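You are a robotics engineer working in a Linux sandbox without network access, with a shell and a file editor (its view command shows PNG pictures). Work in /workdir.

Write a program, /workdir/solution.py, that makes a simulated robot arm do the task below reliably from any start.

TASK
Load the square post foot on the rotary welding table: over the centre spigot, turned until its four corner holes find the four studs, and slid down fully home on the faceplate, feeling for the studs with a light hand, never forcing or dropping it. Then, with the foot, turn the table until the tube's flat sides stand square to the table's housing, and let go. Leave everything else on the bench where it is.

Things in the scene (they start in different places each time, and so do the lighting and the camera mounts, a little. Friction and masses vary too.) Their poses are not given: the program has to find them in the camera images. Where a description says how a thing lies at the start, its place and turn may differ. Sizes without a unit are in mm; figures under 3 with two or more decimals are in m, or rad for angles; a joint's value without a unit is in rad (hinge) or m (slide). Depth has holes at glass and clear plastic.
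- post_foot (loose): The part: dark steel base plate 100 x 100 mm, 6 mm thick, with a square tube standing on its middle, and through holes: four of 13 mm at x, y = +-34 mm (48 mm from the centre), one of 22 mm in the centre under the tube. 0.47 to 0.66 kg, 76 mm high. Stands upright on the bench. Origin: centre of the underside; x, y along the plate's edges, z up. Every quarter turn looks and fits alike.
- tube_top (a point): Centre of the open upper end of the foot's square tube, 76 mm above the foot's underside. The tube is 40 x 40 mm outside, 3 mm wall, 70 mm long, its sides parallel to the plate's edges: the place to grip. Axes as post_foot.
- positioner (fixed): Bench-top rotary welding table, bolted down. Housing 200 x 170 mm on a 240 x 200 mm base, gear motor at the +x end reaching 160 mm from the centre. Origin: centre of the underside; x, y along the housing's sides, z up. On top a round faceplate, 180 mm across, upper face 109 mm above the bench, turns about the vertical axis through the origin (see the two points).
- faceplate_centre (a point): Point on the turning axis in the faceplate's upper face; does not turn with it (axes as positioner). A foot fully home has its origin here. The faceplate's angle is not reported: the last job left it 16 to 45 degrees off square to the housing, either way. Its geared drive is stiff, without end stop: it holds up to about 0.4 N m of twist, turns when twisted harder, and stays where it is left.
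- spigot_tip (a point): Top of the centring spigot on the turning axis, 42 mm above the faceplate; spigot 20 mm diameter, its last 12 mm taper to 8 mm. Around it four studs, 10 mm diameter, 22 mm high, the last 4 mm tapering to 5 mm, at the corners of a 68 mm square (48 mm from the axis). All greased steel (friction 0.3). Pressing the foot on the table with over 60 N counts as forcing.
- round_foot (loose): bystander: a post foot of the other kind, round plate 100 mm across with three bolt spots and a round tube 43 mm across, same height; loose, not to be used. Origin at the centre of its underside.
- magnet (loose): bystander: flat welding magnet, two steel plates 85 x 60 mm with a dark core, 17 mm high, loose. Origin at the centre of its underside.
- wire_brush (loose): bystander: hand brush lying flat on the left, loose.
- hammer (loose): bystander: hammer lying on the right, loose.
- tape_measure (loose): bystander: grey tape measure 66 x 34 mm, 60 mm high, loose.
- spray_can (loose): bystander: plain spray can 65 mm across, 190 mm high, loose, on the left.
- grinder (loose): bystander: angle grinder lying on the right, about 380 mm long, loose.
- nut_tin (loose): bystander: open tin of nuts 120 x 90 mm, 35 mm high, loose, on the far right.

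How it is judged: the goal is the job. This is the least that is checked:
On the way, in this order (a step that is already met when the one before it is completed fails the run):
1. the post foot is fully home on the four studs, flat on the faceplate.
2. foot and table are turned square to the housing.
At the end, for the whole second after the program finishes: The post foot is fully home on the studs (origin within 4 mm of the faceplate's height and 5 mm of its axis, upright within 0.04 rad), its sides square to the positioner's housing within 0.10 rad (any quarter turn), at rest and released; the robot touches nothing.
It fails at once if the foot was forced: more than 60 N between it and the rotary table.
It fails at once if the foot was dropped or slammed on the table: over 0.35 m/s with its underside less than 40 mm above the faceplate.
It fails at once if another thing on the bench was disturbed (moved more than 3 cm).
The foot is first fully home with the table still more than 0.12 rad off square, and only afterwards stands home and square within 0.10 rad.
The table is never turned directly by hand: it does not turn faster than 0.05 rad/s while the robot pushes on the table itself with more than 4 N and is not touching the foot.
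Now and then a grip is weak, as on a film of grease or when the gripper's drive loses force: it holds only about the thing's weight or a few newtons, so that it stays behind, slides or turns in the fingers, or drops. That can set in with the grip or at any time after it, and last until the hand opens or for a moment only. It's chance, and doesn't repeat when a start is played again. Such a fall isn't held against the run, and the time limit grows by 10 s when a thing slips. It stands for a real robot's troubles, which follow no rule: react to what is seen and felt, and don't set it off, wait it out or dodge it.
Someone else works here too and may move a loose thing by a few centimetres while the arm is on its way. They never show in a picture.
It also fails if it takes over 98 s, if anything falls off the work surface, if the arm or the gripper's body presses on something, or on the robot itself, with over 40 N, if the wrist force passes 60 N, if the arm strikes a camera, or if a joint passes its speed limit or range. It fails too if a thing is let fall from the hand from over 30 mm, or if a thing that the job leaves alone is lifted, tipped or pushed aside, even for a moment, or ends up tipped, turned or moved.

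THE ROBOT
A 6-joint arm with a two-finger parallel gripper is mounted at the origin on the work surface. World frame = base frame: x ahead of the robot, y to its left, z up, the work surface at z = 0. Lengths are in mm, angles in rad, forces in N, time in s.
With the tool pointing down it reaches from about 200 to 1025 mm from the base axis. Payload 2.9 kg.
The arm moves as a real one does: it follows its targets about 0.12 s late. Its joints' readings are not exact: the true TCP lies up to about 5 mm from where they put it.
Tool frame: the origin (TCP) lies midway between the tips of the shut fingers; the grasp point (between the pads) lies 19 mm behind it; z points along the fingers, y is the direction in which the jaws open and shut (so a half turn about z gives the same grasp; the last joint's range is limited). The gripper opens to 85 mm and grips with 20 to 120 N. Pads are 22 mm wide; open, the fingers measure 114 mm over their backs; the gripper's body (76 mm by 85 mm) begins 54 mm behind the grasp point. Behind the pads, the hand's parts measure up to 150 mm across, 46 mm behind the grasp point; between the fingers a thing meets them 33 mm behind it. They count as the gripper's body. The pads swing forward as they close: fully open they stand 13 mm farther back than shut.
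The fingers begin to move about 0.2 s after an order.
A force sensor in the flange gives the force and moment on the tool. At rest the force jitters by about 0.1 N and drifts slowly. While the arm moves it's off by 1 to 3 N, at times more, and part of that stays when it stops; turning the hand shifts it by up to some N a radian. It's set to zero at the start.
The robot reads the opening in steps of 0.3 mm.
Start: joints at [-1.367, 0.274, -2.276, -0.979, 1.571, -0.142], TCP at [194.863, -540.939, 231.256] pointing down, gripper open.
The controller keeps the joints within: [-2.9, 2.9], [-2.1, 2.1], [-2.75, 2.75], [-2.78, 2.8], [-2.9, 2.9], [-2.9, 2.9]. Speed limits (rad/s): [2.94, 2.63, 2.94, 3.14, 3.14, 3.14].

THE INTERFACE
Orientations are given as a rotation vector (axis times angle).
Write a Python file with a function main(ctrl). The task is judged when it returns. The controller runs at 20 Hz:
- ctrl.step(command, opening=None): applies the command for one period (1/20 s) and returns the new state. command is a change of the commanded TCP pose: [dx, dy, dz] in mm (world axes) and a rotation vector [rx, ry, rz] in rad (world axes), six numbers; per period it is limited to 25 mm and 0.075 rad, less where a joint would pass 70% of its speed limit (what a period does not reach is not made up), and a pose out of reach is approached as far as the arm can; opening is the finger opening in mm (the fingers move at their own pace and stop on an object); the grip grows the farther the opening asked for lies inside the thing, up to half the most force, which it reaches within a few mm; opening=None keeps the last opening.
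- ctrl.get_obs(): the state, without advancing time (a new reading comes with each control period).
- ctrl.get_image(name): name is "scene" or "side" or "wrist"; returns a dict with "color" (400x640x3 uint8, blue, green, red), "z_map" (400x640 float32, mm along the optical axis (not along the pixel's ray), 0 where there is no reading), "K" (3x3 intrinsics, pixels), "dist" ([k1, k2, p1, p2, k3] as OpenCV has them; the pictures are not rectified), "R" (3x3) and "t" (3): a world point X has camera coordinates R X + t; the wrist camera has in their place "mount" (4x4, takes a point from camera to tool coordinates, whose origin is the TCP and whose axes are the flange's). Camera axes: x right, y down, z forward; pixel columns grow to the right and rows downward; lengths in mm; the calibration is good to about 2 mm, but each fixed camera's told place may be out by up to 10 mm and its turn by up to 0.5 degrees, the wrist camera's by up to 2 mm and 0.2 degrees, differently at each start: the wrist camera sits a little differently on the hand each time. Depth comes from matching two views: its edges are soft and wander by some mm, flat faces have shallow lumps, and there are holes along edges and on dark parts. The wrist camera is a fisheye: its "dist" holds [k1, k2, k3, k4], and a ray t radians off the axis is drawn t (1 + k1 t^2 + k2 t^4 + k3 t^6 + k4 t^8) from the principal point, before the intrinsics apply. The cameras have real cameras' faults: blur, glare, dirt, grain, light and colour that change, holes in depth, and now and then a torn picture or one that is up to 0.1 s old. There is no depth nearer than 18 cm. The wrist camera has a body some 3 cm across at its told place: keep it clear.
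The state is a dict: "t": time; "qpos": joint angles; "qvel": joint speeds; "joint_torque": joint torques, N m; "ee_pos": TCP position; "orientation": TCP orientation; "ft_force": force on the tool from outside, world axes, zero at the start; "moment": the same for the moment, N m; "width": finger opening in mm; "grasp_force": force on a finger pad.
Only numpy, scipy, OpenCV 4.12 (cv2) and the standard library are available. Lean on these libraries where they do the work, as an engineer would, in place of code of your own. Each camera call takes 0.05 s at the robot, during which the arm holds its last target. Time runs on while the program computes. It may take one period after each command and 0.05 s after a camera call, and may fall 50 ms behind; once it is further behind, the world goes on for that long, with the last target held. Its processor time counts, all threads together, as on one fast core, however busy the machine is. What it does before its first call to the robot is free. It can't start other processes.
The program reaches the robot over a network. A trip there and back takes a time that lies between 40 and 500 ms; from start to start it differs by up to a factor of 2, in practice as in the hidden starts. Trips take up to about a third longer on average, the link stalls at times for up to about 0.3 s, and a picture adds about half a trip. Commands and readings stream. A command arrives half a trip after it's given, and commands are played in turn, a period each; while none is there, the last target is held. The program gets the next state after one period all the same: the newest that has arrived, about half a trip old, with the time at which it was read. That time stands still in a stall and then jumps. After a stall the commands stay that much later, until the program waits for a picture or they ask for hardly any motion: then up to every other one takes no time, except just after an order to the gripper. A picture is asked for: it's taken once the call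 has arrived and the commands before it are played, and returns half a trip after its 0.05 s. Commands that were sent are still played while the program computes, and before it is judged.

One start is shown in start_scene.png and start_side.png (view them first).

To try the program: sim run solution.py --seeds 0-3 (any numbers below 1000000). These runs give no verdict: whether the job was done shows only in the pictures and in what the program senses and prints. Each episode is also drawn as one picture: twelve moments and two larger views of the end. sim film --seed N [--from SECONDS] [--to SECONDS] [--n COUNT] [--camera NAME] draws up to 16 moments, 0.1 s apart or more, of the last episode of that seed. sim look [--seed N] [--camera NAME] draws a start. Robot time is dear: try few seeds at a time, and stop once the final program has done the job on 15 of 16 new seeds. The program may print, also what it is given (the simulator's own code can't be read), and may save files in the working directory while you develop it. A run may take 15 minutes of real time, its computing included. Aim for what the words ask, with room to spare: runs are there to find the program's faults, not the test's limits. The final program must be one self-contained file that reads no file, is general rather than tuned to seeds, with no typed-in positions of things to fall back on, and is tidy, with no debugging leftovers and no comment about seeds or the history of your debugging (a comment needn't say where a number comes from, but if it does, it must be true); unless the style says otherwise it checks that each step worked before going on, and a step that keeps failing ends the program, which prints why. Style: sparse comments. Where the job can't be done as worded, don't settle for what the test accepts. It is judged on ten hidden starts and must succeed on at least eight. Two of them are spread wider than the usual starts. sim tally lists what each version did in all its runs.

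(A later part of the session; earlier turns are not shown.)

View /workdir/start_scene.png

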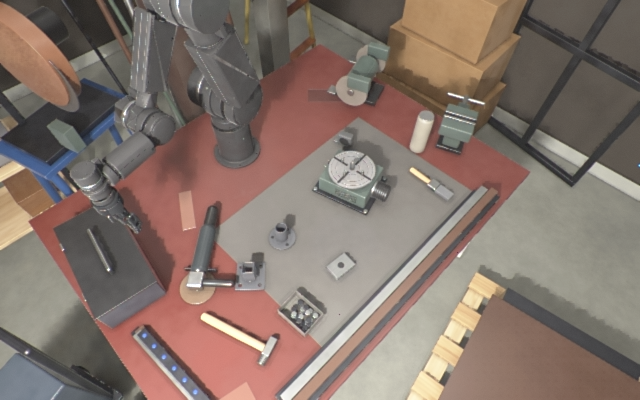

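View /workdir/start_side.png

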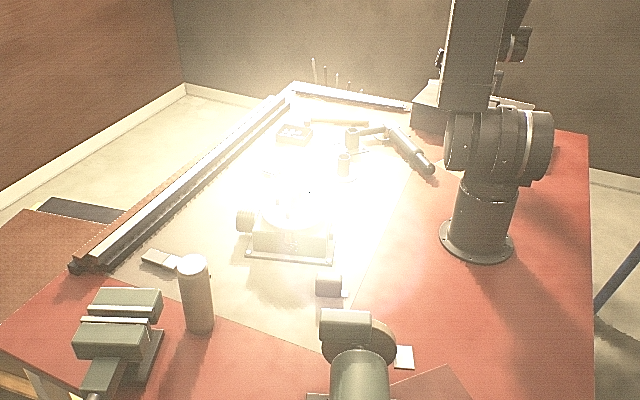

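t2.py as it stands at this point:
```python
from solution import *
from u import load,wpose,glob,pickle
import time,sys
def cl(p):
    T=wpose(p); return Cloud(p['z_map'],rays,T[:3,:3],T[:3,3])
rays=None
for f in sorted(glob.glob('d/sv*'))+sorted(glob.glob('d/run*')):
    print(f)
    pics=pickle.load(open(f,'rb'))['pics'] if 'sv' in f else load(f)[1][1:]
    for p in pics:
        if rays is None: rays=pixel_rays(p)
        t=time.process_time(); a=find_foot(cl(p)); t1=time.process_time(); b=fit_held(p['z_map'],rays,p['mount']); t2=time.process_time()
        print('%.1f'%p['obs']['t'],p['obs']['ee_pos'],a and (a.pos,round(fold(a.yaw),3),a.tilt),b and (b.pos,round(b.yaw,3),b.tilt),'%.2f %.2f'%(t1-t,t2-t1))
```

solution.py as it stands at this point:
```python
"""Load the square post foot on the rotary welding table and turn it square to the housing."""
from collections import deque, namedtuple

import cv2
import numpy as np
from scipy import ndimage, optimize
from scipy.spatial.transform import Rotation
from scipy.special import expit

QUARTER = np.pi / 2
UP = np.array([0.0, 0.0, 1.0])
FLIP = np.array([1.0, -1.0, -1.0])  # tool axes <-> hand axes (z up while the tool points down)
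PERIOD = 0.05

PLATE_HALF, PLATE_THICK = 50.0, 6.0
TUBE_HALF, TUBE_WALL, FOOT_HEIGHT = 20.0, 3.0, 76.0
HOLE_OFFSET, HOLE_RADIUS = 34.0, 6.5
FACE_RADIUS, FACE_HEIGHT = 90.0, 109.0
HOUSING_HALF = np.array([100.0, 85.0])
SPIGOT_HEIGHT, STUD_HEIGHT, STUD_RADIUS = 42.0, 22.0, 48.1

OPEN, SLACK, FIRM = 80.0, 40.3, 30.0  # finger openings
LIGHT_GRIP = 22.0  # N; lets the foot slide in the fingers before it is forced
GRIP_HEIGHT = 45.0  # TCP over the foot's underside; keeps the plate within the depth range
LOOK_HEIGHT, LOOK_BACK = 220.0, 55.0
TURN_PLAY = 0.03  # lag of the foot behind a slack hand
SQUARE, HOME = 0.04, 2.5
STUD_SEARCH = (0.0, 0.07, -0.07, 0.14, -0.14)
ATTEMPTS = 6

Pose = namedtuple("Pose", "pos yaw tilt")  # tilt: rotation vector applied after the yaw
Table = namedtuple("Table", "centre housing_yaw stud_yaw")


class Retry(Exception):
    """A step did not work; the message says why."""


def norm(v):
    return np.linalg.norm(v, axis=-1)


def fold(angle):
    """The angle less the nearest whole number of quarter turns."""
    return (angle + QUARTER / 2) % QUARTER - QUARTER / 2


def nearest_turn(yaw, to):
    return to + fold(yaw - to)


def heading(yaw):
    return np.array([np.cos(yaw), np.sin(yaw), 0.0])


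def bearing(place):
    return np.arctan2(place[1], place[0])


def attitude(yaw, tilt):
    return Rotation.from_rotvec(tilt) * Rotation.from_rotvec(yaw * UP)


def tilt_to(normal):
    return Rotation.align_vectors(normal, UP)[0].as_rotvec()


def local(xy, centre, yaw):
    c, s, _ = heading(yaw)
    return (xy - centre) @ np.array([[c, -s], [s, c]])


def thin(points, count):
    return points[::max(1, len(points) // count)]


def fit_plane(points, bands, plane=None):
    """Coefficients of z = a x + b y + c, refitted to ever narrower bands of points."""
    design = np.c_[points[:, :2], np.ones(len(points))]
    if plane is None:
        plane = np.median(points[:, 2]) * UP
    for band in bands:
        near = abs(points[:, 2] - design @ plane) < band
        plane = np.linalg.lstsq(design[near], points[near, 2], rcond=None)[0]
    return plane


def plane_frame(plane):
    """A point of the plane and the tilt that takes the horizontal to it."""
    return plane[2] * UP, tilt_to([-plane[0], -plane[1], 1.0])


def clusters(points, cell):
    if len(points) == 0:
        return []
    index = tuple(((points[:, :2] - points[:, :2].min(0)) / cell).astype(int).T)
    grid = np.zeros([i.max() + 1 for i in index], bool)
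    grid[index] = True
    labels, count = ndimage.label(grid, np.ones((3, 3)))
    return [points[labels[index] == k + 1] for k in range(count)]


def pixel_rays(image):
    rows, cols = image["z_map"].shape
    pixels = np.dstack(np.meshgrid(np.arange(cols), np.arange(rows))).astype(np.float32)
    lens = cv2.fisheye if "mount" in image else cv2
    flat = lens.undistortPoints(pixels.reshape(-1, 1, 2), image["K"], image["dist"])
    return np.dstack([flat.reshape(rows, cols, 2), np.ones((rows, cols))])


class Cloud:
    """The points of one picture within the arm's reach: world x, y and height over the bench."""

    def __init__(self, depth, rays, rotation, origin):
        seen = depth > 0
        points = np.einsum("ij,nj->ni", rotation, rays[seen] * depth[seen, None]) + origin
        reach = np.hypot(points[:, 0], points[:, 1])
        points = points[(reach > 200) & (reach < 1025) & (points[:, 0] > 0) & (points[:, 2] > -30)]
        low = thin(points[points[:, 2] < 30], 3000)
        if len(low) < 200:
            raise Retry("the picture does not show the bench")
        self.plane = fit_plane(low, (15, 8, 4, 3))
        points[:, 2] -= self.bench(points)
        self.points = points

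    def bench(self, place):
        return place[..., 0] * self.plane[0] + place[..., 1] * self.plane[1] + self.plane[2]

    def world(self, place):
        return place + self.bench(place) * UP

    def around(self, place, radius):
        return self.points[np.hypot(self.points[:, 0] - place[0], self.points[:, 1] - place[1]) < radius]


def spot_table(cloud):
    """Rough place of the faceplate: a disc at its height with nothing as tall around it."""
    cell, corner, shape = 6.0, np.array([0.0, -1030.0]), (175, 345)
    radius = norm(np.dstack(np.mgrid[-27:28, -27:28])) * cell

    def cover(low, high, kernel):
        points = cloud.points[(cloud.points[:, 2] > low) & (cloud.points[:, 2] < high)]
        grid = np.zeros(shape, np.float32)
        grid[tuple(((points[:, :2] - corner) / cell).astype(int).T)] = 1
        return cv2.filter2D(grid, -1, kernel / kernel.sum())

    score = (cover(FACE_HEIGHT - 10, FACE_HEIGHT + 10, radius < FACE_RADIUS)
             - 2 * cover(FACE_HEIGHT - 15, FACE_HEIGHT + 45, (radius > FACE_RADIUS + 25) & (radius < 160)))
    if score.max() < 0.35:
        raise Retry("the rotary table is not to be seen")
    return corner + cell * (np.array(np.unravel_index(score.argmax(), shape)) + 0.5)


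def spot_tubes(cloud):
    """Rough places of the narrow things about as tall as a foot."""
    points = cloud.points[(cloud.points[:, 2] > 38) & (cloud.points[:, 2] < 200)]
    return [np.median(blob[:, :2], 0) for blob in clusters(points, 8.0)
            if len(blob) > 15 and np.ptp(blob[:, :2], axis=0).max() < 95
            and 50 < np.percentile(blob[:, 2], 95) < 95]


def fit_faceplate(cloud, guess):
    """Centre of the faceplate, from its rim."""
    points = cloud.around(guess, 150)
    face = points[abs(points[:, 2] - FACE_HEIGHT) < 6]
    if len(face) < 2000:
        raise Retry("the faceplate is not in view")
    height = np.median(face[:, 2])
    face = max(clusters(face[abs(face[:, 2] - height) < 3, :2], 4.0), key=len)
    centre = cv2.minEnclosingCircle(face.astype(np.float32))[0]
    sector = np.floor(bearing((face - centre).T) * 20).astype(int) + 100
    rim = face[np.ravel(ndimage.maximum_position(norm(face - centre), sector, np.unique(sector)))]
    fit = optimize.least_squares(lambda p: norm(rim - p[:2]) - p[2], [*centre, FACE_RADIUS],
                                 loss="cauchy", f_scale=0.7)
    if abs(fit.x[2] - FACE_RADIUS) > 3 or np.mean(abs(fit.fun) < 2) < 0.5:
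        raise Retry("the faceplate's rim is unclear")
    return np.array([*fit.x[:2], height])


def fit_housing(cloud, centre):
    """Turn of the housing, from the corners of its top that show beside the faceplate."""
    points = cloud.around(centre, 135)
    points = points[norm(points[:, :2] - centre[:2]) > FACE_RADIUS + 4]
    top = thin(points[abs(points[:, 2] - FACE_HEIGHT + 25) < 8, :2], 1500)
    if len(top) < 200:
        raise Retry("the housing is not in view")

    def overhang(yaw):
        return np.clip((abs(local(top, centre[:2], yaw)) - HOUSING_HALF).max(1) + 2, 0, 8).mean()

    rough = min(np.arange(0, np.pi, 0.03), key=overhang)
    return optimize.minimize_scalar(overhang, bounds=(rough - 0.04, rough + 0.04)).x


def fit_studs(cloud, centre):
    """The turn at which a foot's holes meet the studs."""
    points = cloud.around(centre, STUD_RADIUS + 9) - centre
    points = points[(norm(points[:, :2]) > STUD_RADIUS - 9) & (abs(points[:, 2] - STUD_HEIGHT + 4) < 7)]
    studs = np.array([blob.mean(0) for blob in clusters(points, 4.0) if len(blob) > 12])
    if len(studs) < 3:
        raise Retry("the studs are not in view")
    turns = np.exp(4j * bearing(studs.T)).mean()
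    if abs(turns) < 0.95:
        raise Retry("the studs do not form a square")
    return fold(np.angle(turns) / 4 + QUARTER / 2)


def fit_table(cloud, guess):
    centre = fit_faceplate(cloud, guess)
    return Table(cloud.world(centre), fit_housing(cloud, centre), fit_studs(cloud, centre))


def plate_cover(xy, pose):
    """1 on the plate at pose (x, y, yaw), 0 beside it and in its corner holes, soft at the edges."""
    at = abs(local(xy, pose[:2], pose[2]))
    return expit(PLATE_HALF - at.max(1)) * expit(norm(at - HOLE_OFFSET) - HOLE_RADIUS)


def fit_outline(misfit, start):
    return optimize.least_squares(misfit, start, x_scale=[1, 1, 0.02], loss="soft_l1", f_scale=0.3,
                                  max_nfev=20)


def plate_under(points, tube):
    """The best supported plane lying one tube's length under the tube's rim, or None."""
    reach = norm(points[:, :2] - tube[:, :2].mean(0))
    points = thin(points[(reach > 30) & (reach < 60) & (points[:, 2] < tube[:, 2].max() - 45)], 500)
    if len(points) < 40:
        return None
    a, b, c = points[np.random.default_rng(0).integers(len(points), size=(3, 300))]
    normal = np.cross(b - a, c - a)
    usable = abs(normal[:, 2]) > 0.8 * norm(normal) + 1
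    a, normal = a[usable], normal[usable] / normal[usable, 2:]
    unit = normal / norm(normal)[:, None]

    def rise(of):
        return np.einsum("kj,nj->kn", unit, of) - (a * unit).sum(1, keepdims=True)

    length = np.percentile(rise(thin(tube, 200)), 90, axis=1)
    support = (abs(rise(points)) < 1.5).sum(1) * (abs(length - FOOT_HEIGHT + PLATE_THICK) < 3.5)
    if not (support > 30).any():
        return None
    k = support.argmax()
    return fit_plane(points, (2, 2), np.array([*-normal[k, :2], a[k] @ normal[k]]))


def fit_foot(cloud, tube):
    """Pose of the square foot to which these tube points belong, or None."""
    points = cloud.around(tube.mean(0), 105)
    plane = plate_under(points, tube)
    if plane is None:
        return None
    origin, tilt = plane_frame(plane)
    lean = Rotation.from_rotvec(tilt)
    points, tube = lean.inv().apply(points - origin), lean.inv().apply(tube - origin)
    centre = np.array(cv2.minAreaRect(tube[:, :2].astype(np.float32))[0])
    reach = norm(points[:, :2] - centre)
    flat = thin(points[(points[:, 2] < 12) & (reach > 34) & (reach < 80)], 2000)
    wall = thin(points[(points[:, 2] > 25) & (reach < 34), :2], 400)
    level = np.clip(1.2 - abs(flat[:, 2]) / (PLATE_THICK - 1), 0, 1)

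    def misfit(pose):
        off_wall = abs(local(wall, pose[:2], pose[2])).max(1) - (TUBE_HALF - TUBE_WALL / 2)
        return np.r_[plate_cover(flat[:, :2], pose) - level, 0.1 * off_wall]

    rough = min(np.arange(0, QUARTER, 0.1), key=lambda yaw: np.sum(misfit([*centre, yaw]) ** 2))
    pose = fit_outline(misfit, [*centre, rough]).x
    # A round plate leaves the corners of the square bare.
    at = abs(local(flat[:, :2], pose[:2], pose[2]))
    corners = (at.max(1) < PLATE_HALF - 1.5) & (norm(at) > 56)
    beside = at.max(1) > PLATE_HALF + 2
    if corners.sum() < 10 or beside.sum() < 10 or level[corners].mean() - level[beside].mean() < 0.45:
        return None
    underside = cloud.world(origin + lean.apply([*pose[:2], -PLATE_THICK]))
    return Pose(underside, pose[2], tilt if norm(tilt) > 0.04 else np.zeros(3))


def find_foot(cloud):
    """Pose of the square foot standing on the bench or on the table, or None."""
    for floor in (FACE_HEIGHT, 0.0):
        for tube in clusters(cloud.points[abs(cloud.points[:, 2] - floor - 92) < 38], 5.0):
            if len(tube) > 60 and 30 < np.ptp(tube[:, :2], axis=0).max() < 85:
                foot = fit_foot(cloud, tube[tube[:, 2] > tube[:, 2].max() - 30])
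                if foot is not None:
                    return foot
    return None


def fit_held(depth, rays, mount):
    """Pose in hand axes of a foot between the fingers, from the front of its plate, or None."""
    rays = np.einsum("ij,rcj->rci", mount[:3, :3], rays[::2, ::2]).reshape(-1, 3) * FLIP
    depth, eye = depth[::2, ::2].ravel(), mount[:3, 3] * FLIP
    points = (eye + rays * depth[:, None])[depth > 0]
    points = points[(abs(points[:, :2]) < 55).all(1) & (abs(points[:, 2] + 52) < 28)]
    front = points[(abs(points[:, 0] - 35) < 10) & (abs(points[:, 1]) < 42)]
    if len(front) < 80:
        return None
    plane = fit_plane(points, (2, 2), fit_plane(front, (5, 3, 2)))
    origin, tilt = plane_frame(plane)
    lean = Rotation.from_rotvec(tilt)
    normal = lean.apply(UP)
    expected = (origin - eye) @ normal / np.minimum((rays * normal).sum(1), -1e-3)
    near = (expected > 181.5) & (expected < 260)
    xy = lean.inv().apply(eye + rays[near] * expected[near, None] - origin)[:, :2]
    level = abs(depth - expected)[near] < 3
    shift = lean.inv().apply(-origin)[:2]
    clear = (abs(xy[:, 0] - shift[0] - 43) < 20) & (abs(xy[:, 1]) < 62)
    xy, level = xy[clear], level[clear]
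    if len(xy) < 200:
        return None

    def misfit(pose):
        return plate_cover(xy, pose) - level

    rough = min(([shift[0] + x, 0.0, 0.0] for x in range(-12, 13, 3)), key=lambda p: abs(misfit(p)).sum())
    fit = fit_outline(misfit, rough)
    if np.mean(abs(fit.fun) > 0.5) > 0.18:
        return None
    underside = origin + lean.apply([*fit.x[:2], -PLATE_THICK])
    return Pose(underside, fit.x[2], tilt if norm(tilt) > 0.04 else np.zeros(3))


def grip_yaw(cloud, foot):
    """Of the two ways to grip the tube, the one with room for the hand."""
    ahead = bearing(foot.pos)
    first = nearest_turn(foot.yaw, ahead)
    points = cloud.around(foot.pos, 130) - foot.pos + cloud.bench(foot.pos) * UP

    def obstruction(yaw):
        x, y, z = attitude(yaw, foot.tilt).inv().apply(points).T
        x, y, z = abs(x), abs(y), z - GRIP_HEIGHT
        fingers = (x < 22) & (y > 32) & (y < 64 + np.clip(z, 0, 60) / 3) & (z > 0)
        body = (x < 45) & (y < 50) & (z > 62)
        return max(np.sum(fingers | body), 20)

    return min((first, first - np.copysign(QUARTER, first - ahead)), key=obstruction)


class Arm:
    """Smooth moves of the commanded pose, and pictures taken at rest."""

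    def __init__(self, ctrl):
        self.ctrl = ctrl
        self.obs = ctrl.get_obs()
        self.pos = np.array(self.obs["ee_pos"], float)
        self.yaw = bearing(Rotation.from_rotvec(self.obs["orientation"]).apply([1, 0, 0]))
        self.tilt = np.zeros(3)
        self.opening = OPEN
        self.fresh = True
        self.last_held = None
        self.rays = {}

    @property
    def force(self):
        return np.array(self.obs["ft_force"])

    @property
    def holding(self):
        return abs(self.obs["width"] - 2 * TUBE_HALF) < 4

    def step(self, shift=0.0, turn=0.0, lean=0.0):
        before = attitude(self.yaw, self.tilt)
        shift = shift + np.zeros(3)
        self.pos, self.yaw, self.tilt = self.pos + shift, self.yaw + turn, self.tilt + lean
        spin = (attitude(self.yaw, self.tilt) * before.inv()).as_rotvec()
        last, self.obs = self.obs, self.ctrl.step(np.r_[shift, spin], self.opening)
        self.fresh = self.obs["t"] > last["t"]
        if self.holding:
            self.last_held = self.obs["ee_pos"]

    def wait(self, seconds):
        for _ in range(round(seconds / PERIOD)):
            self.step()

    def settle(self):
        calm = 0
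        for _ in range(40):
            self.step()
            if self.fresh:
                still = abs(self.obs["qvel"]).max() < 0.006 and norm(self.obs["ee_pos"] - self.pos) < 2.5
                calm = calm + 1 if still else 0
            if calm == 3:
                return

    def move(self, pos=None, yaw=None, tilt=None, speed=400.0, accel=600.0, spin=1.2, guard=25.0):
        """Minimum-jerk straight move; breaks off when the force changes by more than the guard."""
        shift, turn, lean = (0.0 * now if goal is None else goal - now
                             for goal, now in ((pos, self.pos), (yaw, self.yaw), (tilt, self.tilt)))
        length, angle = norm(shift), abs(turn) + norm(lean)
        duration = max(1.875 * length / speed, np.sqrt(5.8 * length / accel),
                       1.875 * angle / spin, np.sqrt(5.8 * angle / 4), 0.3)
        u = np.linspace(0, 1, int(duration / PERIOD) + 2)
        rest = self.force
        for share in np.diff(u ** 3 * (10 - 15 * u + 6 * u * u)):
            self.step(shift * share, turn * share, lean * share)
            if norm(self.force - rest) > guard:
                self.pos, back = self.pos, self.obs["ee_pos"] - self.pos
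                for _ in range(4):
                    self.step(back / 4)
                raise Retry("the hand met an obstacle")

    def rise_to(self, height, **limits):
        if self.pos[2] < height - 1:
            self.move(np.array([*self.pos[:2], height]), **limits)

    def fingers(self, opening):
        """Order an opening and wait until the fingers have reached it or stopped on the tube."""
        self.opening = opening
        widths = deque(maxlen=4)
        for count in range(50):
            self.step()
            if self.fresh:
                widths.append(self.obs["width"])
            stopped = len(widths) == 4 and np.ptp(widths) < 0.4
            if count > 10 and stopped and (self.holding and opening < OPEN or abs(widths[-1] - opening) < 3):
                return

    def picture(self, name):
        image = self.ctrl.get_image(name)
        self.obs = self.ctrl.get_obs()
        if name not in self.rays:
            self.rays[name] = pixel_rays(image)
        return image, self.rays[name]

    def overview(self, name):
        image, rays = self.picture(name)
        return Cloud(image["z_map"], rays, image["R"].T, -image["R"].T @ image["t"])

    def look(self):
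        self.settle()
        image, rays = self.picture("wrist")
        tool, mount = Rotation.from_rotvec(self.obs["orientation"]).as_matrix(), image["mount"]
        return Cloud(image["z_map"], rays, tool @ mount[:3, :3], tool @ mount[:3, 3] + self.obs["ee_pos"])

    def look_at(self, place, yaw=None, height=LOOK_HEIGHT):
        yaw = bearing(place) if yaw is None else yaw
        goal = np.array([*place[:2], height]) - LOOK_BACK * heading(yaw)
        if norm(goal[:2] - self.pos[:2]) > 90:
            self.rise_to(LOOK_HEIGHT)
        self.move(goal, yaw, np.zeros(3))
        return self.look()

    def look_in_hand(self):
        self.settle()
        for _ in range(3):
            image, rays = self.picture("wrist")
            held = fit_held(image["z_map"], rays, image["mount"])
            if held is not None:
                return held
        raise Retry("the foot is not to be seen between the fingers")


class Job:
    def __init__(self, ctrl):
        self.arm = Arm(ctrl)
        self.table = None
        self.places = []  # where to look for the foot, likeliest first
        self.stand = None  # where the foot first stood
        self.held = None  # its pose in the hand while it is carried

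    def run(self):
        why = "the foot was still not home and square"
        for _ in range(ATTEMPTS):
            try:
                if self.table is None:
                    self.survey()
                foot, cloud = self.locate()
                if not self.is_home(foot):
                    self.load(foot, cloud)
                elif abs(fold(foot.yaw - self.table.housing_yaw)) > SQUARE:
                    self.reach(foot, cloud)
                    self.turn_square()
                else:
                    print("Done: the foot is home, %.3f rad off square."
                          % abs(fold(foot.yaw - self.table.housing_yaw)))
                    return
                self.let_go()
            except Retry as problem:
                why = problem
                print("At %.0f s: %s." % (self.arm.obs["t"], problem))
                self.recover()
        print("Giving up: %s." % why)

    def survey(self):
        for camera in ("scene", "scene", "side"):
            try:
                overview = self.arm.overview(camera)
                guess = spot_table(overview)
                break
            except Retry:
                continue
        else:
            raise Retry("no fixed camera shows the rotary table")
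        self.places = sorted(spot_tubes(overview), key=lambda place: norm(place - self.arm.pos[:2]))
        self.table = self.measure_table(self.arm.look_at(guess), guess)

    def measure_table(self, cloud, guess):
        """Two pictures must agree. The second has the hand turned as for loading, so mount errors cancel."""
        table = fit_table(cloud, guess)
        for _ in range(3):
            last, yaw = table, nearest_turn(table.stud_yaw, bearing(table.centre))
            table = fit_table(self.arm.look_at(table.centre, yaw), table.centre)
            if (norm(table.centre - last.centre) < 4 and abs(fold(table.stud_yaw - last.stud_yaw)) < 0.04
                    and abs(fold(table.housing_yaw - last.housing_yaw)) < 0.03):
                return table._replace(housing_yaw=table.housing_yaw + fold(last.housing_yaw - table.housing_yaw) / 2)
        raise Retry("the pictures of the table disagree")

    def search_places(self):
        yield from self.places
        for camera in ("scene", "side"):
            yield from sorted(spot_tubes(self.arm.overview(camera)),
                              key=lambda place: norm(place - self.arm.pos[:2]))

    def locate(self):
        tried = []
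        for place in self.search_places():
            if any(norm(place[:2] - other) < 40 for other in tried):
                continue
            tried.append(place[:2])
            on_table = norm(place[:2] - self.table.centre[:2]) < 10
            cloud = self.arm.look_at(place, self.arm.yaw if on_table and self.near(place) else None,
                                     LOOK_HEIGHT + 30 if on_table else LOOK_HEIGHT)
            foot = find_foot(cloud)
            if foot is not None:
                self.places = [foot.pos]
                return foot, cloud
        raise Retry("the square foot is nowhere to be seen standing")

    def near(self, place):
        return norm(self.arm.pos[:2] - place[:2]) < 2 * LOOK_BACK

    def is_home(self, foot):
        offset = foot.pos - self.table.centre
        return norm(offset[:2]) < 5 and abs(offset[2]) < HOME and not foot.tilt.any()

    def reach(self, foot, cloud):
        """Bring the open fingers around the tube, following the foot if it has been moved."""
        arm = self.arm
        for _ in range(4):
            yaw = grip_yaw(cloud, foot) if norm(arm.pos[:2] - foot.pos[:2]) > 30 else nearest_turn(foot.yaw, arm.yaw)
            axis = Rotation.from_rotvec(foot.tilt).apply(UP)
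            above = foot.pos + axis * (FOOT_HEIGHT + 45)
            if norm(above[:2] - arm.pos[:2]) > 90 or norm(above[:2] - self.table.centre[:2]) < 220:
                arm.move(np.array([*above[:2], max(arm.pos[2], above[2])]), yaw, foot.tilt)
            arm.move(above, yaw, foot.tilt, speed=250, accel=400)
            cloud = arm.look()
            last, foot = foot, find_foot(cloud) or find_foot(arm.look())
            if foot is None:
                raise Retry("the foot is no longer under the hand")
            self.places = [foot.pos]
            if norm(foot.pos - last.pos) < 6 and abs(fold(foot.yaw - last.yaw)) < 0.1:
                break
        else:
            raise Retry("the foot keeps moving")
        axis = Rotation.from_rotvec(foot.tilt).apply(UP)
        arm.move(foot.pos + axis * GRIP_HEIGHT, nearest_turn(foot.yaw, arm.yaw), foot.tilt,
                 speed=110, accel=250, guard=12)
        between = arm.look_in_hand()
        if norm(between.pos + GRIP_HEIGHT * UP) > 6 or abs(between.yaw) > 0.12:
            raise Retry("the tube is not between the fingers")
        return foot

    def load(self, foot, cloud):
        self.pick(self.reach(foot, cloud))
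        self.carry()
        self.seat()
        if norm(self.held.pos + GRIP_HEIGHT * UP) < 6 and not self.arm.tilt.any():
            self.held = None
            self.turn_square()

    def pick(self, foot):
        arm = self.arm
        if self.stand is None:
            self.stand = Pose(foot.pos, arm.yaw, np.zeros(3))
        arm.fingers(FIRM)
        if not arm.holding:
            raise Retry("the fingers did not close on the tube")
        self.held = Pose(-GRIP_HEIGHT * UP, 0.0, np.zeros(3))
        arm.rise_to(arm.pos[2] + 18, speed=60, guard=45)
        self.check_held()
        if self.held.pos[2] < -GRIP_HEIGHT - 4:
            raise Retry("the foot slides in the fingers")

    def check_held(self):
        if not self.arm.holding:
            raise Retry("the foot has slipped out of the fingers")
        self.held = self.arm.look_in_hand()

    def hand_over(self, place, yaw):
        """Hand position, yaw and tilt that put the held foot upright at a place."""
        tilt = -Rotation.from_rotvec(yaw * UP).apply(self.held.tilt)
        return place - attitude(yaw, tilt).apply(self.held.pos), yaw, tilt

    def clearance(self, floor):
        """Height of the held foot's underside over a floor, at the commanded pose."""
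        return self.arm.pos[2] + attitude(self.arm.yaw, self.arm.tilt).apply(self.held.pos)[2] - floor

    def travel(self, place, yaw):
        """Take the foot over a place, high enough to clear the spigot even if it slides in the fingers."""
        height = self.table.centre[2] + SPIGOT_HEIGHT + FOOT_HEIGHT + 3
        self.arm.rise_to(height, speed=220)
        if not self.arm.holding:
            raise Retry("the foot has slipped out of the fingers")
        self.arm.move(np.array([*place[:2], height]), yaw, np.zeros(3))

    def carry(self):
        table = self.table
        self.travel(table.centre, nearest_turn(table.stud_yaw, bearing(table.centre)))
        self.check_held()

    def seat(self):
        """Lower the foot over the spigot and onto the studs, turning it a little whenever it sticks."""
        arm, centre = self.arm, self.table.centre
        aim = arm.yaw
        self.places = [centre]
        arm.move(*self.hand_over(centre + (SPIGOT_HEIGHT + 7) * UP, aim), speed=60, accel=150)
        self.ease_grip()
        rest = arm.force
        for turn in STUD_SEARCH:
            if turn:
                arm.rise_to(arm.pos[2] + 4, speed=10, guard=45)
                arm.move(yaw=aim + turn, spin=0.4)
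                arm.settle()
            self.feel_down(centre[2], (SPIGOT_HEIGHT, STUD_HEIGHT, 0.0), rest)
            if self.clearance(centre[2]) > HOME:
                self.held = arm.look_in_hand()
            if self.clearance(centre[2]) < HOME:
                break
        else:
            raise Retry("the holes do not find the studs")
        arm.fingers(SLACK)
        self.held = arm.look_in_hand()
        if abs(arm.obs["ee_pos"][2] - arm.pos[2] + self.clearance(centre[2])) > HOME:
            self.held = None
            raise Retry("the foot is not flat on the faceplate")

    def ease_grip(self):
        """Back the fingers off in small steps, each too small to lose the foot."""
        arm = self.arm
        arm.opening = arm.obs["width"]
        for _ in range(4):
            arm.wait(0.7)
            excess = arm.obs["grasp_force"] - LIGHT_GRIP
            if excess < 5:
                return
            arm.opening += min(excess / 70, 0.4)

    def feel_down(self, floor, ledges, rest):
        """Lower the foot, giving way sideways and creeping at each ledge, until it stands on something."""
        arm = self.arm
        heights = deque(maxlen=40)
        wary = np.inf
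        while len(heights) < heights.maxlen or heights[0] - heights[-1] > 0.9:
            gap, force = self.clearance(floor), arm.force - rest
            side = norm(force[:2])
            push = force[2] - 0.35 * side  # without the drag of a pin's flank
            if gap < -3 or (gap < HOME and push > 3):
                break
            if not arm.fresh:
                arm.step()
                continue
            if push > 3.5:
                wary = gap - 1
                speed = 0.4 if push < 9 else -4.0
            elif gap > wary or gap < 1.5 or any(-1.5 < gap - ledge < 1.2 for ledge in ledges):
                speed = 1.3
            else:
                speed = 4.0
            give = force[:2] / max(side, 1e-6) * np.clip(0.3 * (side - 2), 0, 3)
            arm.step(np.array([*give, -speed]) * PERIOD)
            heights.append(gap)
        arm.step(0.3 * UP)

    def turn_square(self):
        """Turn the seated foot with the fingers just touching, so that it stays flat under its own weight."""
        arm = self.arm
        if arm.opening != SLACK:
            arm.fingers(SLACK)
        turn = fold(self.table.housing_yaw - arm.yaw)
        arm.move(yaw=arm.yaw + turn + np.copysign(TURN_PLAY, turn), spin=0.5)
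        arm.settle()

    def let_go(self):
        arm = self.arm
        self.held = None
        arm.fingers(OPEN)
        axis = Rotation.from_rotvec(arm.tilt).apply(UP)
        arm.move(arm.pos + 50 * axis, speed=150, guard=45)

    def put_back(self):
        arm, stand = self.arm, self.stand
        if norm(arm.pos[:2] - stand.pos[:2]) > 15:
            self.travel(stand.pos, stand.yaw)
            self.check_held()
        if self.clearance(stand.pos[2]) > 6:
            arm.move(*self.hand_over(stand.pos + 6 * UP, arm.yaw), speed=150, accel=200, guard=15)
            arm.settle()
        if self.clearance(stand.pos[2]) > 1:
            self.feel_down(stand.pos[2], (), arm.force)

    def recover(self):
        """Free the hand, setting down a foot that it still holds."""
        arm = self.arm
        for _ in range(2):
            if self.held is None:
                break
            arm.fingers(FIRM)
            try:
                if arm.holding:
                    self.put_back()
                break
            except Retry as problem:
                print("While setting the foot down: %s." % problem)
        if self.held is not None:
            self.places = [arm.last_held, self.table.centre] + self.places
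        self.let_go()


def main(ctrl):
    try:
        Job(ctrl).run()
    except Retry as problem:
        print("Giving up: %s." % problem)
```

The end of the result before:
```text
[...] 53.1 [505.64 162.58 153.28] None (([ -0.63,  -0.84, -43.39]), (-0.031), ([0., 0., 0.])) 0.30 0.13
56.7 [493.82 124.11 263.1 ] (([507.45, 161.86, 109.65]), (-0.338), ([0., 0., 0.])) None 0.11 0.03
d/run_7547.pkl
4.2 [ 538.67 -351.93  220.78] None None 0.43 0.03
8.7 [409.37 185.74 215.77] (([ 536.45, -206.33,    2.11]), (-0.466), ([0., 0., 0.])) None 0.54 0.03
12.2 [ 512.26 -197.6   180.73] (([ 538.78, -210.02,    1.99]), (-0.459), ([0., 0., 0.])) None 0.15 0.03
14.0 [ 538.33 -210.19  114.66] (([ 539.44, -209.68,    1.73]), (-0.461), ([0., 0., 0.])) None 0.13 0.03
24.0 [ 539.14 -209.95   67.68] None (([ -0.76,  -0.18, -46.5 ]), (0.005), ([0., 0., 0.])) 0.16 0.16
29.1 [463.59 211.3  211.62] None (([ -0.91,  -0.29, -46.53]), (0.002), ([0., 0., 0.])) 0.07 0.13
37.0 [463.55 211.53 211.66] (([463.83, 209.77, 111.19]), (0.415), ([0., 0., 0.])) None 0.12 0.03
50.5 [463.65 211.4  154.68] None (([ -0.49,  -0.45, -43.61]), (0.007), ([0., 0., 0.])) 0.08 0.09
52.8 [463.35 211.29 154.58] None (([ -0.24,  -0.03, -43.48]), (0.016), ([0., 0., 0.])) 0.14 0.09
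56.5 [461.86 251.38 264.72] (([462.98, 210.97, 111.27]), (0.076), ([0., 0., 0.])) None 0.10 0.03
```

```bash
cd /workdir; python3 - <<'E'
s=open('solution.py').read()
old=s[s.index("    pose = fit_outline(misfit, [*centre, rough]).x\n"):s.index("    underside = cloud.world(origin")]
new='''    pose = fit_outline(misfit, [*centre, rough]).x
    at = abs(local(flat[:, :2], pose[:2], pose[2]))
    corners = (at.max(1) < PLATE_HALF - 1.5) & (norm(at) > 56)  # bare around a round plate
    beside = at.max(1) > PLATE_HALF + 2
    rim = local(tube[tube[:, 2] > FOOT_HEIGHT - PLATE_THICK - 8, :2], pose[:2], pose[2])
    if min(corners.sum(), beside.sum(), len(rim)) < 10:
        return None
    on_wall = np.mean(abs(abs(rim).max(1) - TUBE_HALF + TUBE_WALL / 2) < 4)
    if DEBUG: print('   ',origin+lean.apply([*pose[:2],0]),tilt,'%.2f %.2f %.2f'%(level[corners].mean(),level[beside].mean(),on_wall),np.ptp(rim,axis=0))
    if level[corners].mean() - level[beside].mean() < 0.5 or on_wall < 0.85 or np.ptp(rim, axis=0).min() < 33:
        return None
'''
s=s.replace(old,new)
s=s.replace("    if np.mean(abs(fit.fun) > 0.5) > 0.18:\n        return None\n    underside = origin + lean.apply([*fit.x[:2], -PLATE_THICK])\n","    underside = origin + lean.apply([*fit.x[:2], -PLATE_THICK])\n    if np.mean(abs(fit.fun) > 0.5) > 0.18 or norm(underside[:2]) > 20:\n        return None\n")
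s=s.replace("                self.pos, back = self.pos, self.obs[\"ee_pos\"] - self.pos\n","                back = self.obs[\"ee_pos\"] - self.pos\n").replace("TURN_PLAY = 0.03","TURN_PLAY = 0.025")
open('dbg.py','w').write(s+"\nDEBUG=1\n")
s=''.join(l for l in s.splitlines(True) if 'DEBUG' not in l)
open('solution.py','w').write(s)
E
sed 's/from solution/from dbg/' t2.py > t3.py; OPENBLAS_NUM_THREADS=1 python3 t3.py | sed 's/np.float64//g;s/array//g' | cut -c1-110
```

```text
d/sv_452_234.pkl
    [ 424.33 -130.14    5.45] [ 0. -0.  0.] 0.19 0.17 0.92 [42.04 41.7 ]
4.0 [ 371.93 -106.16  240.17] None None 0.26 0.03
    [ 425.88 -131.07    3.89] [-0.03 -0.05  0.  ] 0.48 0.43 0.82 [43.98 41.65]
5.2 [ 399.53 -114.01  157.84] None None 0.20 0.03
    [ 425.89 -131.19    5.51] [-0.  0.  0.] 0.13 0.13 0.90 [42.66 43.87]
6.3 [ 454.9  -131.17  127.02] None None 0.33 0.04
    [341.06 397.58  -0.29] [-0.   -0.03  0.  ] 0.94 0.72 0.35 [40.47 20.75]
    [ 422.57 -128.69    4.51] [-0.08  0.01  0.  ] 0.54 0.42 0.57 [40.58 45.1 ]
    [ 625.78 -247.34    4.46] [-0.    0.01  0.  ] 0.94 0.36 0.77 [46.68 43.09]
9.5 [420.5  209.08 316.59] None None 0.65 0.04
    [ 424.12 -130.06    4.71] [-0.08  0.02  0.  ] 0.65 0.38 0.65 [40.35 46.22]
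    [ 624.33 -247.46    4.89] [ 0.01 -0.    0.  ] 0.90 0.27 0.80 [50.96 45.02]
10.6 [421.34 209.33 216.66] None None 0.68 0.10
    [ 423.39 -129.34    5.31] [ 0. -0.  0.] 0.21 0.16 0.75 [40.68 50.69]
    [544.88 705.6    2.41] [ 0.03 -0.1   0.  ] 0.80 0.58 0.73 [11.55 50.62]
    [ 625.26 -247.39    4.95] [-0.01 -0.    0.  ] 0.89 0.29 0.79 [49.36 45.03]
10.9 [421.02 209.23 216.81] None None 0.69 0.09
    [ 423.37 -128.65    5.27] [ 0.01 -0.    0.  ] 0.17 0.18 0.87 [44.47 52.23]
    [596.98 740.85  64.49] [ 0.41 -0.45  0.  ] 0.00 0.03 0.67 [25.38 50.9 ]
    [ 624.32 -245.71    4.71] [0.01 0.   0.  ] 0.89 0.34 0.76 [52.5  51.43]
12.0 [477.8  225.95 217.4 ] None None 0.71 0.04
    [354.31 274.65   6.54] [-0.09 -0.04  0.  ] 0.96 0.67 0.36 [53.58 30.18]
14.7 [496.11 169.52 216.79] None None 0.15 0.04
15.8 [494.89 168.95 313.51] None None 0.07 0.04
d/sv_466_203.pkl
    [330.69 397.76  -0.37] [-0.   -0.02  0.  ] 0.94 0.89 0.40 [35.12 27.61]
    [ 549.   -228.21    4.47] [0.03 0.   0.  ] 0.89 0.38 0.87 [48.87 47.41]
5.5 [409.54 185.07 300.8 ] (([ 548.99, -228.03,    2.09]), (-0.462), ([0., 0., 0.])) None 0.42 0.04
    [ 547.23 -229.79    5.08] [-0. -0.  0.] 0.92 0.22 0.82 [48.3  48.63]
6.7 [410.48 185.75 201.23] None None 0.44 0.03
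    [365.7  270.21   4.45] [ 0.03 -0.09  0.  ] 0.96 0.54 0.34 [55.15 40.27]
    [ 548.22 -229.04    4.73] [ 0. -0.  0.] 0.93 0.29 0.73 [53.69 51.84]
7.1 [409.65 185.54 200.72] None None 0.54 0.03
    [ 549.56 -228.13    4.65] [0.01 0.   0.  ] 0.93 0.27 0.74 [54.22 47.09]
    [ 579.09 -385.71    4.29] [-0.07 -0.01  0.  ] 0.59 0.39 0.60 [40.16 32.06]
8.3 [467.05 203.07 200.96] None None 0.49 0.04
    [360.75 135.45   1.58] [0.03 0.   0.  ] 0.96 0.90 0.39 [35.44 61.12]
11.2 [484.26 145.49 199.12] None None 0.20 0.11
12.4 [483.99 145.55 300.  ] None None 0.07 0.03
d/sv_511_165.pkl
    [334.73 387.45  -0.21] [ 0.   -0.03  0.  ] 0.96 0.79 0.14 [16.24 17.77]
    [ 483.33 -183.54    3.74] [ 0.02 -0.04  0.  ] 0.49 0.39 0.80 [50.13 43.32]
    [ 634.02 -203.62    4.86] [-0.    0.01  0.  ] 0.92 0.25 0.87 [42.14 47.27]
5.3 [453.74 147.4  300.74] (([ 633.96, -203.64,    1.78]), (0.676), ([0., 0., 0.])) None 0.58 0.04
    [423.36 258.95   1.3 ] [-0.02  0.    0.  ] 0.98 0.95 0.42 [57.33 35.86]
    [ 481.95 -185.66    5.51] [-0. -0.  0.] 0.15 0.17 0.78 [49.32 47.97]
    [ 633.44 -203.45    5.16] [-0. -0.  0.] 0.94 0.22 0.86 [42.08 55.2 ]
6.5 [454.62 147.97 200.99] (([ 633.46, -203.46,    1.8 ]), (0.688), ([0., 0., 0.])) None 0.69 0.03
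    [423.06 259.52   0.5 ] [0.   0.01 0.  ] 0.97 0.97 0.42 [56.42 34.4 ]
    [ 483.12 -186.52    5.19] [ 0. -0.  0.] 0.13 0.19 0.74 [52.6  45.02]
    [584.83 551.68  41.89] [ 0.44 -0.08  0.  ] 0.00 0.01 0.40 [28.51 50.07]
    [ 634.39 -204.08    5.18] [-0.01 -0.    0.  ] 0.91 0.21 0.88 [43.39 50.22]
6.7 [454.11 147.91 200.76] (([ 634.39, -204.11,    1.68]), (0.692), ([0., 0., 0.])) None 0.73 0.03
    [444.74 280.27   0.33] [ 0. -0.  0.] 0.98 0.99 0.36 [43.58 36.35]
    [ 483.88 -186.12    5.27] [ 0. -0.  0.] 0.14 0.16 0.72 [48.4  46.04]
    [ 633.68 -203.29    5.12] [-0.  0.  0.] 0.90 0.26 0.82 [45.14 52.1 ]
    [613.43 664.86  41.04] [0.37 0.35 0.  ] 0.78 0.28 0.69 [39.68  9.98]
7.8 [510.37 165.2  200.88] None None 0.67 0.03
    [398.78 130.46   5.8 ] [-0.05 -0.1   0.  ] 0.97 0.51 0.34 [42.79 52.29]
10.5 [528.78 108.04 200.46] None None 0.16 0.03
11.7 [529.84 108.   299.62] None None 0.07 0.03
d/sv_563_242.pkl
    [ 519.68 -148.36    5.3 ] [0. 0. 0.] 0.98 0.18 1.00 [39.74 39.16]
4.4 [ 456.08 -126.    240.62] (([ 519.68, -148.35,    3.27]), (0.481), ([0., 0., 0.])) None 0.19 0.03
    [ 518.95 -148.25    5.41] [-0.  0.  0.] 0.98 0.16 1.00 [41.02 39.58]
5.6 [ 457.11 -126.49  141.29] (([ 518.94, -148.25,    2.98]), (0.474), ([0., 0., 0.])) None 0.12 0.03
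    [ 519.97 -148.17    5.34] [-0. -0.  0.] 0.97 0.15 1.00 [43.46 41.61]
6.8 [ 513.17 -143.63  111.07] (([ 519.98, -148.18,    2.26]), (0.481), ([0., 0., 0.])) None 0.13 0.14
    [ 520.04 -143.99    4.6 ] [ 0.01 -0.01  0.  ] 0.90 0.33 0.84 [44.62 49.62]
    [ 593.29 -265.04    3.38] [-0.01  0.06  0.  ] 0.57 0.55 0.66 [43.33 45.41]
10.1 [506.47 224.25 300.49] None None 0.39 0.04
    [486.88 352.01   0.53] [-0.01 -0.01  0.  ] 0.99 0.98 0.43 [58.47 30.58]
    [ 519.03 -145.41    5.15] [0.01 0.01 0.  ] 0.89 0.22 0.84 [45.06 52.16]
    [ 592.59 -265.24    4.76] [ 0. -0.  0.] 0.28 0.28 0.71 [43.38 53.19]
    [579.45 655.8   58.11] [0.47 0.42 0.  ] 0.31 0.10 0.66 [62.51 24.99]
11.3 [507.03 224.41 200.27] None None 0.52 0.03
    [241.02 550.33   4.02] [0.1 0.1 0. ] 0.69 0.24 0.61 [22.59 28.5 ]
    [488.78 349.99   0.99] [-0.02 -0.02  0.  ] 0.99 0.97 0.46 [58.07 30.22]
    [ 519.17 -145.61    5.33] [0.   0.01 0.  ] 0.96 0.20 0.89 [46.5  51.89]
11.5 [506.87 224.37 200.53] (([ 519.12, -145.6 ,    2.68]), (0.493), ([0., 0., 0.])) None 0.36 0.03
    [ 517.   -144.59    5.63] [-0.01  0.02  0.  ] 0.25 0.39 0.71 [51.22 51.  ]
    [510.91 356.01   2.74] [-0.07  0.    0.  ] 0.88 0.91 0.36 [45.64 31.14]
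    [ 592.43 -265.74    4.17] [-0.08  0.01  0.  ] 0.66 0.45 0.55 [51.41 40.25]
12.7 [563.07 241.59 200.5 ] None None 0.45 0.02
    [434.63 222.29  -0.1 ] [-0.    0.02  0.  ] 0.97 0.97 0.33 [37.48 59.07]
15.4 [581.38 184.37 198.97] None None 0.13 0.02
    [315.91 325.99  -0.4 ] [-0.03 -0.01  0.  ] 0.92 0.92 0.06 [34.71 33.23]
16.6 [581.33 184.43 300.8 ] None None 0.13 0.02
d/run_0730.pkl
    [ 423.74 -129.99    5.02] [0.01 0.07 0.  ] 0.87 0.80 0.77 [28.93 11.05]
    [577.25 266.62   5.07] [-0.01  0.12  0.  ] 0.99 0.66 0.29 [43.36 48.13]
    [593.12 662.91  59.17] [0.56 0.18 0.  ] 0.49 0.07 0.70 [24.13 28.54]
    [ 627.38 -249.04    5.52] [ 0. -0.  0.] 0.97 0.17 1.00 [40.08 40.78]
5.0 [ 578.27 -225.56  220.47] (([ 627.39, -249.04,    1.97]), (-0.366), ([0., 0., 0.])) None 0.33 0.02
    [338.92 271.22   8.97] [ 0.08 -0.15  0.  ] 0.98 0.44 0.32 [61.42 44.88]
    [ 423.25 -128.93    4.87] [ 0.01 -0.    0.  ] 0.26 0.20 0.84 [51.39 43.79]
    [ 624.86 -245.57    4.8 ] [-0.    0.01  0.  ] 0.93 0.28 0.75 [52.3  49.31]
8.9 [398.59 212.57 215.45] None None 0.37 0.02
    [ 627.83 -249.05    5.49] [-0. -0.  0.] 0.98 0.16 1.00 [39.76 42.57]
12.9 [ 599.45 -238.58  180.71] (([ 627.83, -249.07,    1.87]), (-0.371), ([0., 0., 0.])) None 0.09 0.02
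    [ 628.36 -249.04    5.52] [-0.  0.  0.] 0.98 0.17 0.99 [40.42 44.74]
14.6 [ 627.33 -249.38  114.81] (([ 628.35, -249.04,    1.64]), (-0.377), ([0., 0., 0.])) None 0.08 0.02
    [ 314.89 -591.53    1.2 ] [0.01 0.02 0.  ] 0.87 0.70 0.78 [12.23 23.67]
17.2 [ 628.36 -249.2    40.76] None (([  0.06,   0.53, -39.21]), (-0.006), ([0., 0., 0.])) 0.07 0.06
    [ 315.63 -590.97    0.85] [0.   0.02 0.  ] 0.96 0.73 0.80 [16.35 25.53]
18.9 [ 628.56 -249.41   41.03] None (([  0.1 ,   1.13, -39.51]), (-0.004), ([0., 0., 0.])) 0.09 0.07
    [ 316.1  -587.55    1.7 ] [0.01 0.03 0.  ] 0.77 0.73 0.48 [35.99 39.4 ]
20.3 [ 628.38 -249.27   50.54] None (([  0.06,   1.05, -39.41]), (-0.0), ([0., 0., 0.])) 0.10 0.08
    [ 424.09 -129.51    5.32] [-0.01  0.    0.  ] 0.19 0.17 0.87 [48.26 42.81]
29.6 [442.56 240.09 204.43] None (([  0.3 ,   1.23, -39.47]), (-0.001), ([0., 0., 0.])) 0.17 0.08
    [413.   -92.19  -0.53] [ 0.03 -0.01  0.  ] 0.70 0.82 1.00 [15.56  5.87]
    [523.29 336.46   3.39] [-0.03  0.07  0.  ] 0.94 0.97 0.47 [42.94 39.36]
43.4 [443.68 238.71 150.18] None (([ -2.49,   1.44, -39.44]), (-0.007), ([0., 0., 0.])) 0.23 0.05
    [444.05 239.91 114.36] [-0.  0.  0.] 0.98 0.07 1.00 [39.89 41.62]
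50.9 [429.24 276.14 261.4 ] (([444.03, 239.9 , 111.15]), (0.309), ([0., 0., 0.])) None 0.09 0.02
d/run_3995.pkl
    [ 519.99 -148.73    5.39] [-0.  0.  0.] 0.96 0.16 1.00 [41.29 41.57]
4.7 [ 541.47 -239.09  220.48] (([ 519.98, -148.73,    3.23]), (0.479), ([0., 0., 0.])) None 0.14 0.03
    [138.56 749.26  15.94] [-0.36 -0.    0.  ] 0.83 0.15 0.37 [25.91 36.35]
    [ 518.72 -144.88    5.19] [-0.01  0.    0.  ] 0.93 0.22 0.86 [45.06 47.81]
8.5 [504.83 222.22 215.46] (([ 518.72, -144.91,    2.78]), (0.472), ([0., 0., 0.])) None 0.28 0.03
    [ 520.27 -148.72    5.39] [-0. -0.  0.] 0.97 0.16 1.00 [43.03 40.06]
11.9 [ 493.23 -162.6   180.76] (([ 520.28, -148.73,    2.9 ]), (0.472), ([0., 0., 0.])) None 0.11 0.03
    [ 520.56 -147.85    5.32] [ 0. -0.  0.] 0.99 0.16 0.99 [44.05 40.95]
13.8 [ 519.79 -149.09  114.61] (([ 520.57, -147.85,    2.4 ]), (0.473), ([0., 0., 0.])) None 0.13 0.03
16.5 [ 520.71 -148.44   41.87] None (([  0.74,   0.85, -39.73]), (-0.011), ([0., 0., 0.])) 0.03 0.08
18.3 [ 520.4  -148.22   41.12] None (([  0.66,  -1.08, -38.93]), (0.001), ([0., 0., 0.])) 0.03 0.08
19.7 [ 520.71 -148.37   51.45] None (([  0.82,  -0.8 , -38.92]), (0.001), ([0., 0., 0.])) 0.04 0.10
29.1 [562.83 249.44 205.25] None (([  1.03,  -0.64, -38.93]), (-0.004), ([0., 0., 0.])) 0.26 0.10
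    [513.34 369.91   0.55] [-0.02  0.    0.  ] 0.99 0.96 0.36 [41.25 38.94]
    [530.6  510.82   1.52] [0.03 0.02 0.  ] 0.88 0.85 0.51 [54.83 45.7 ]
43.6 [563.08 249.67 150.45] None (([ -2.41,  -0.62, -38.9 ]), (-0.006), ([0., 0., 0.])) 0.46 0.07
    [564.08 249.08 114.09] [-0. -0.  0.] 0.98 0.05 1.00 [41.94 40.68]
50.5 [549.27 212.7  262.4 ] (([564.09, 249.07, 111.94]), (-0.368), ([0., 0., 0.])) None 0.09 0.02
d/run_4888.pkl
    [ 482.99 -184.66    4.78] [-0.02  0.07  0.  ] 0.63 0.66 0.81 [26.66 42.58]
    [ 635.06 -203.94    5.51] [-0.  0.  0.] 0.98 0.16 1.00 [40.92 39.99]
5.2 [ 583.12 -170.8   220.46] (([ 635.04, -203.95,    0.47]), (0.691), ([0., 0., 0.])) None 0.27 0.03
    [ 483.75 -185.54    5.41] [-0. -0.  0.] 0.14 0.16 0.88 [44.23 44.62]
    [ 634.39 -203.69    5.01] [-0.01  0.    0.  ] 0.94 0.23 0.83 [44.6  52.73]
8.4 [455.17 154.6  215.74] None None 0.40 0.02
    [ 652.94 -213.06    5.41] [-0.  0.  0.] 0.98 0.15 1.00 [41.9  40.62]
11.8 [ 612.01 -223.15  180.84] (([ 652.94, -213.06,    0.43]), (0.683), ([0., 0., 0.])) None 0.09 0.02
    [ 652.9  -212.39    5.36] [0. 0. 0.] 0.99 0.16 0.99 [45.91 41.  ]
13.6 [ 652.84 -213.68  115.21] (([ 652.9 , -212.38,    0.33]), (0.685), ([0., 0., 0.])) None 0.09 0.02
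23.4 [ 652.88 -212.98   66.23] None (([ -0.5 ,  -0.47, -45.93]), (-0.002), ([0., 0., 0.])) 0.04 0.08
    [ 521.21 -172.08    0.55] [-0.    0.02  0.  ] 0.98 0.95 0.52 [34.02 22.34]
28.2 [505.49 162.53 210.23] None (([ -0.67,  -0.64, -45.91]), (-0.003), ([0., 0., 0.])) 0.20 0.09
    [506.73 161.85 114.85] [-0.  0.  0.] 0.98 0.05 1.00 [43.8  40.73]
36.3 [505.74 162.7  210.54] (([506.71, 161.84, 109.77]), (0.571), ([0., 0., 0.])) None 0.09 0.02
    [444.85 282.13   0.8 ] [-0.02  0.    0.  ] 0.99 0.98 0.38 [38.21 33.18]
49.6 [505.52 162.21 153.11] None (([ -0.82,  -0.75, -43.36]), (-0.008), ([0., 0., 0.])) 0.23 0.08
53.1 [505.64 162.58 153.28] None (([ -0.63,  -0.84, -43.39]), (-0.031), ([0., 0., 0.])) 0.29 0.11
    [507.46 161.84 114.74] [0. 0. 0.] 0.97 0.07 1.00 [42.81 42.04]
56.7 [493.82 124.11 263.1 ] (([507.45, 161.86, 109.65]), (-0.338), ([0., 0., 0.])) None 0.12 0.04
d/run_7547.pkl
    [ 541.15 -210.23    5.67] [0.07 0.06 0.  ] 0.58 0.58 0.59 [41.24 22.93]
    [ 581.39 -386.17    5.57] [-0.  0.  0.] 0.10 0.10 0.88 [40.8  40.97]
4.2 [ 538.67 -351.93  220.78] None None 0.47 0.03
    [380.13 258.34   4.53] [-0.05 -0.05  0.  ] 0.96 0.90 0.36 [64.41 40.39]
    [ 536.48 -206.34    5.09] [0.   0.01 0.  ] 0.90 0.26 0.81 [49.42 44.94]
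    [ 579.59 -382.63    4.56] [ 0.01 -0.    0.  ] 0.25 0.22 0.66 [54.73 45.02]
8.7 [409.37 185.74 215.77] None None 0.65 0.02
    [ 538.78 -209.99    5.44] [-0.01 -0.    0.  ] 0.97 0.16 1.00 [39.69 42.46]
12.2 [ 512.26 -197.6   180.73] (([ 538.78, -210.02,    1.99]), (-0.459), ([0., 0., 0.])) None 0.09 0.02
    [ 539.42 -209.66    5.32] [-0. -0.  0.] 0.98 0.16 0.99 [40.93 45.02]
14.0 [ 538.33 -210.19  114.66] (([ 539.44, -209.68,    1.73]), (-0.461), ([0., 0., 0.])) None 0.10 0.02
    [598.27 204.11   5.67] [0.01 0.15 0.  ] 0.96 0.57 0.24 [53.58 41.4 ]
24.0 [ 539.14 -209.95   67.68] None (([ -0.76,  -0.18, -46.5 ]), (0.005), ([0., 0., 0.])) 0.10 0.10
29.1 [463.59 211.3  211.62] None (([ -0.91,  -0.29, -46.53]), (0.002), ([0., 0., 0.])) 0.06 0.13
    [463.84 209.77 114.54] [-0.  0.  0.] 0.99 0.05 0.99 [39.07 43.94]
37.0 [463.55 211.53 211.66] (([463.83, 209.77, 111.19]), (0.415), ([0., 0., 0.])) None 0.13 0.03
50.5 [463.65 211.4  154.68] None (([ -0.49,  -0.45, -43.61]), (0.007), ([0., 0., 0.])) 0.08 0.10
    [605.03 199.85   0.96] [0.01 0.02 0.  ] 0.98 0.92 0.22 [56.94 64.09]
52.8 [463.35 211.29 154.58] None (([ -0.24,  -0.03, -43.48]), (0.016), ([0., 0., 0.])) 0.16 0.09
    [462.99 210.96 114.48] [0. 0. 0.] 0.97 0.06 1.00 [40.64 42.22]
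56.5 [461.86 251.38 264.72] (([462.98, 210.97, 111.27]), (0.076), ([0., 0., 0.])) None 0.10 0.03
```

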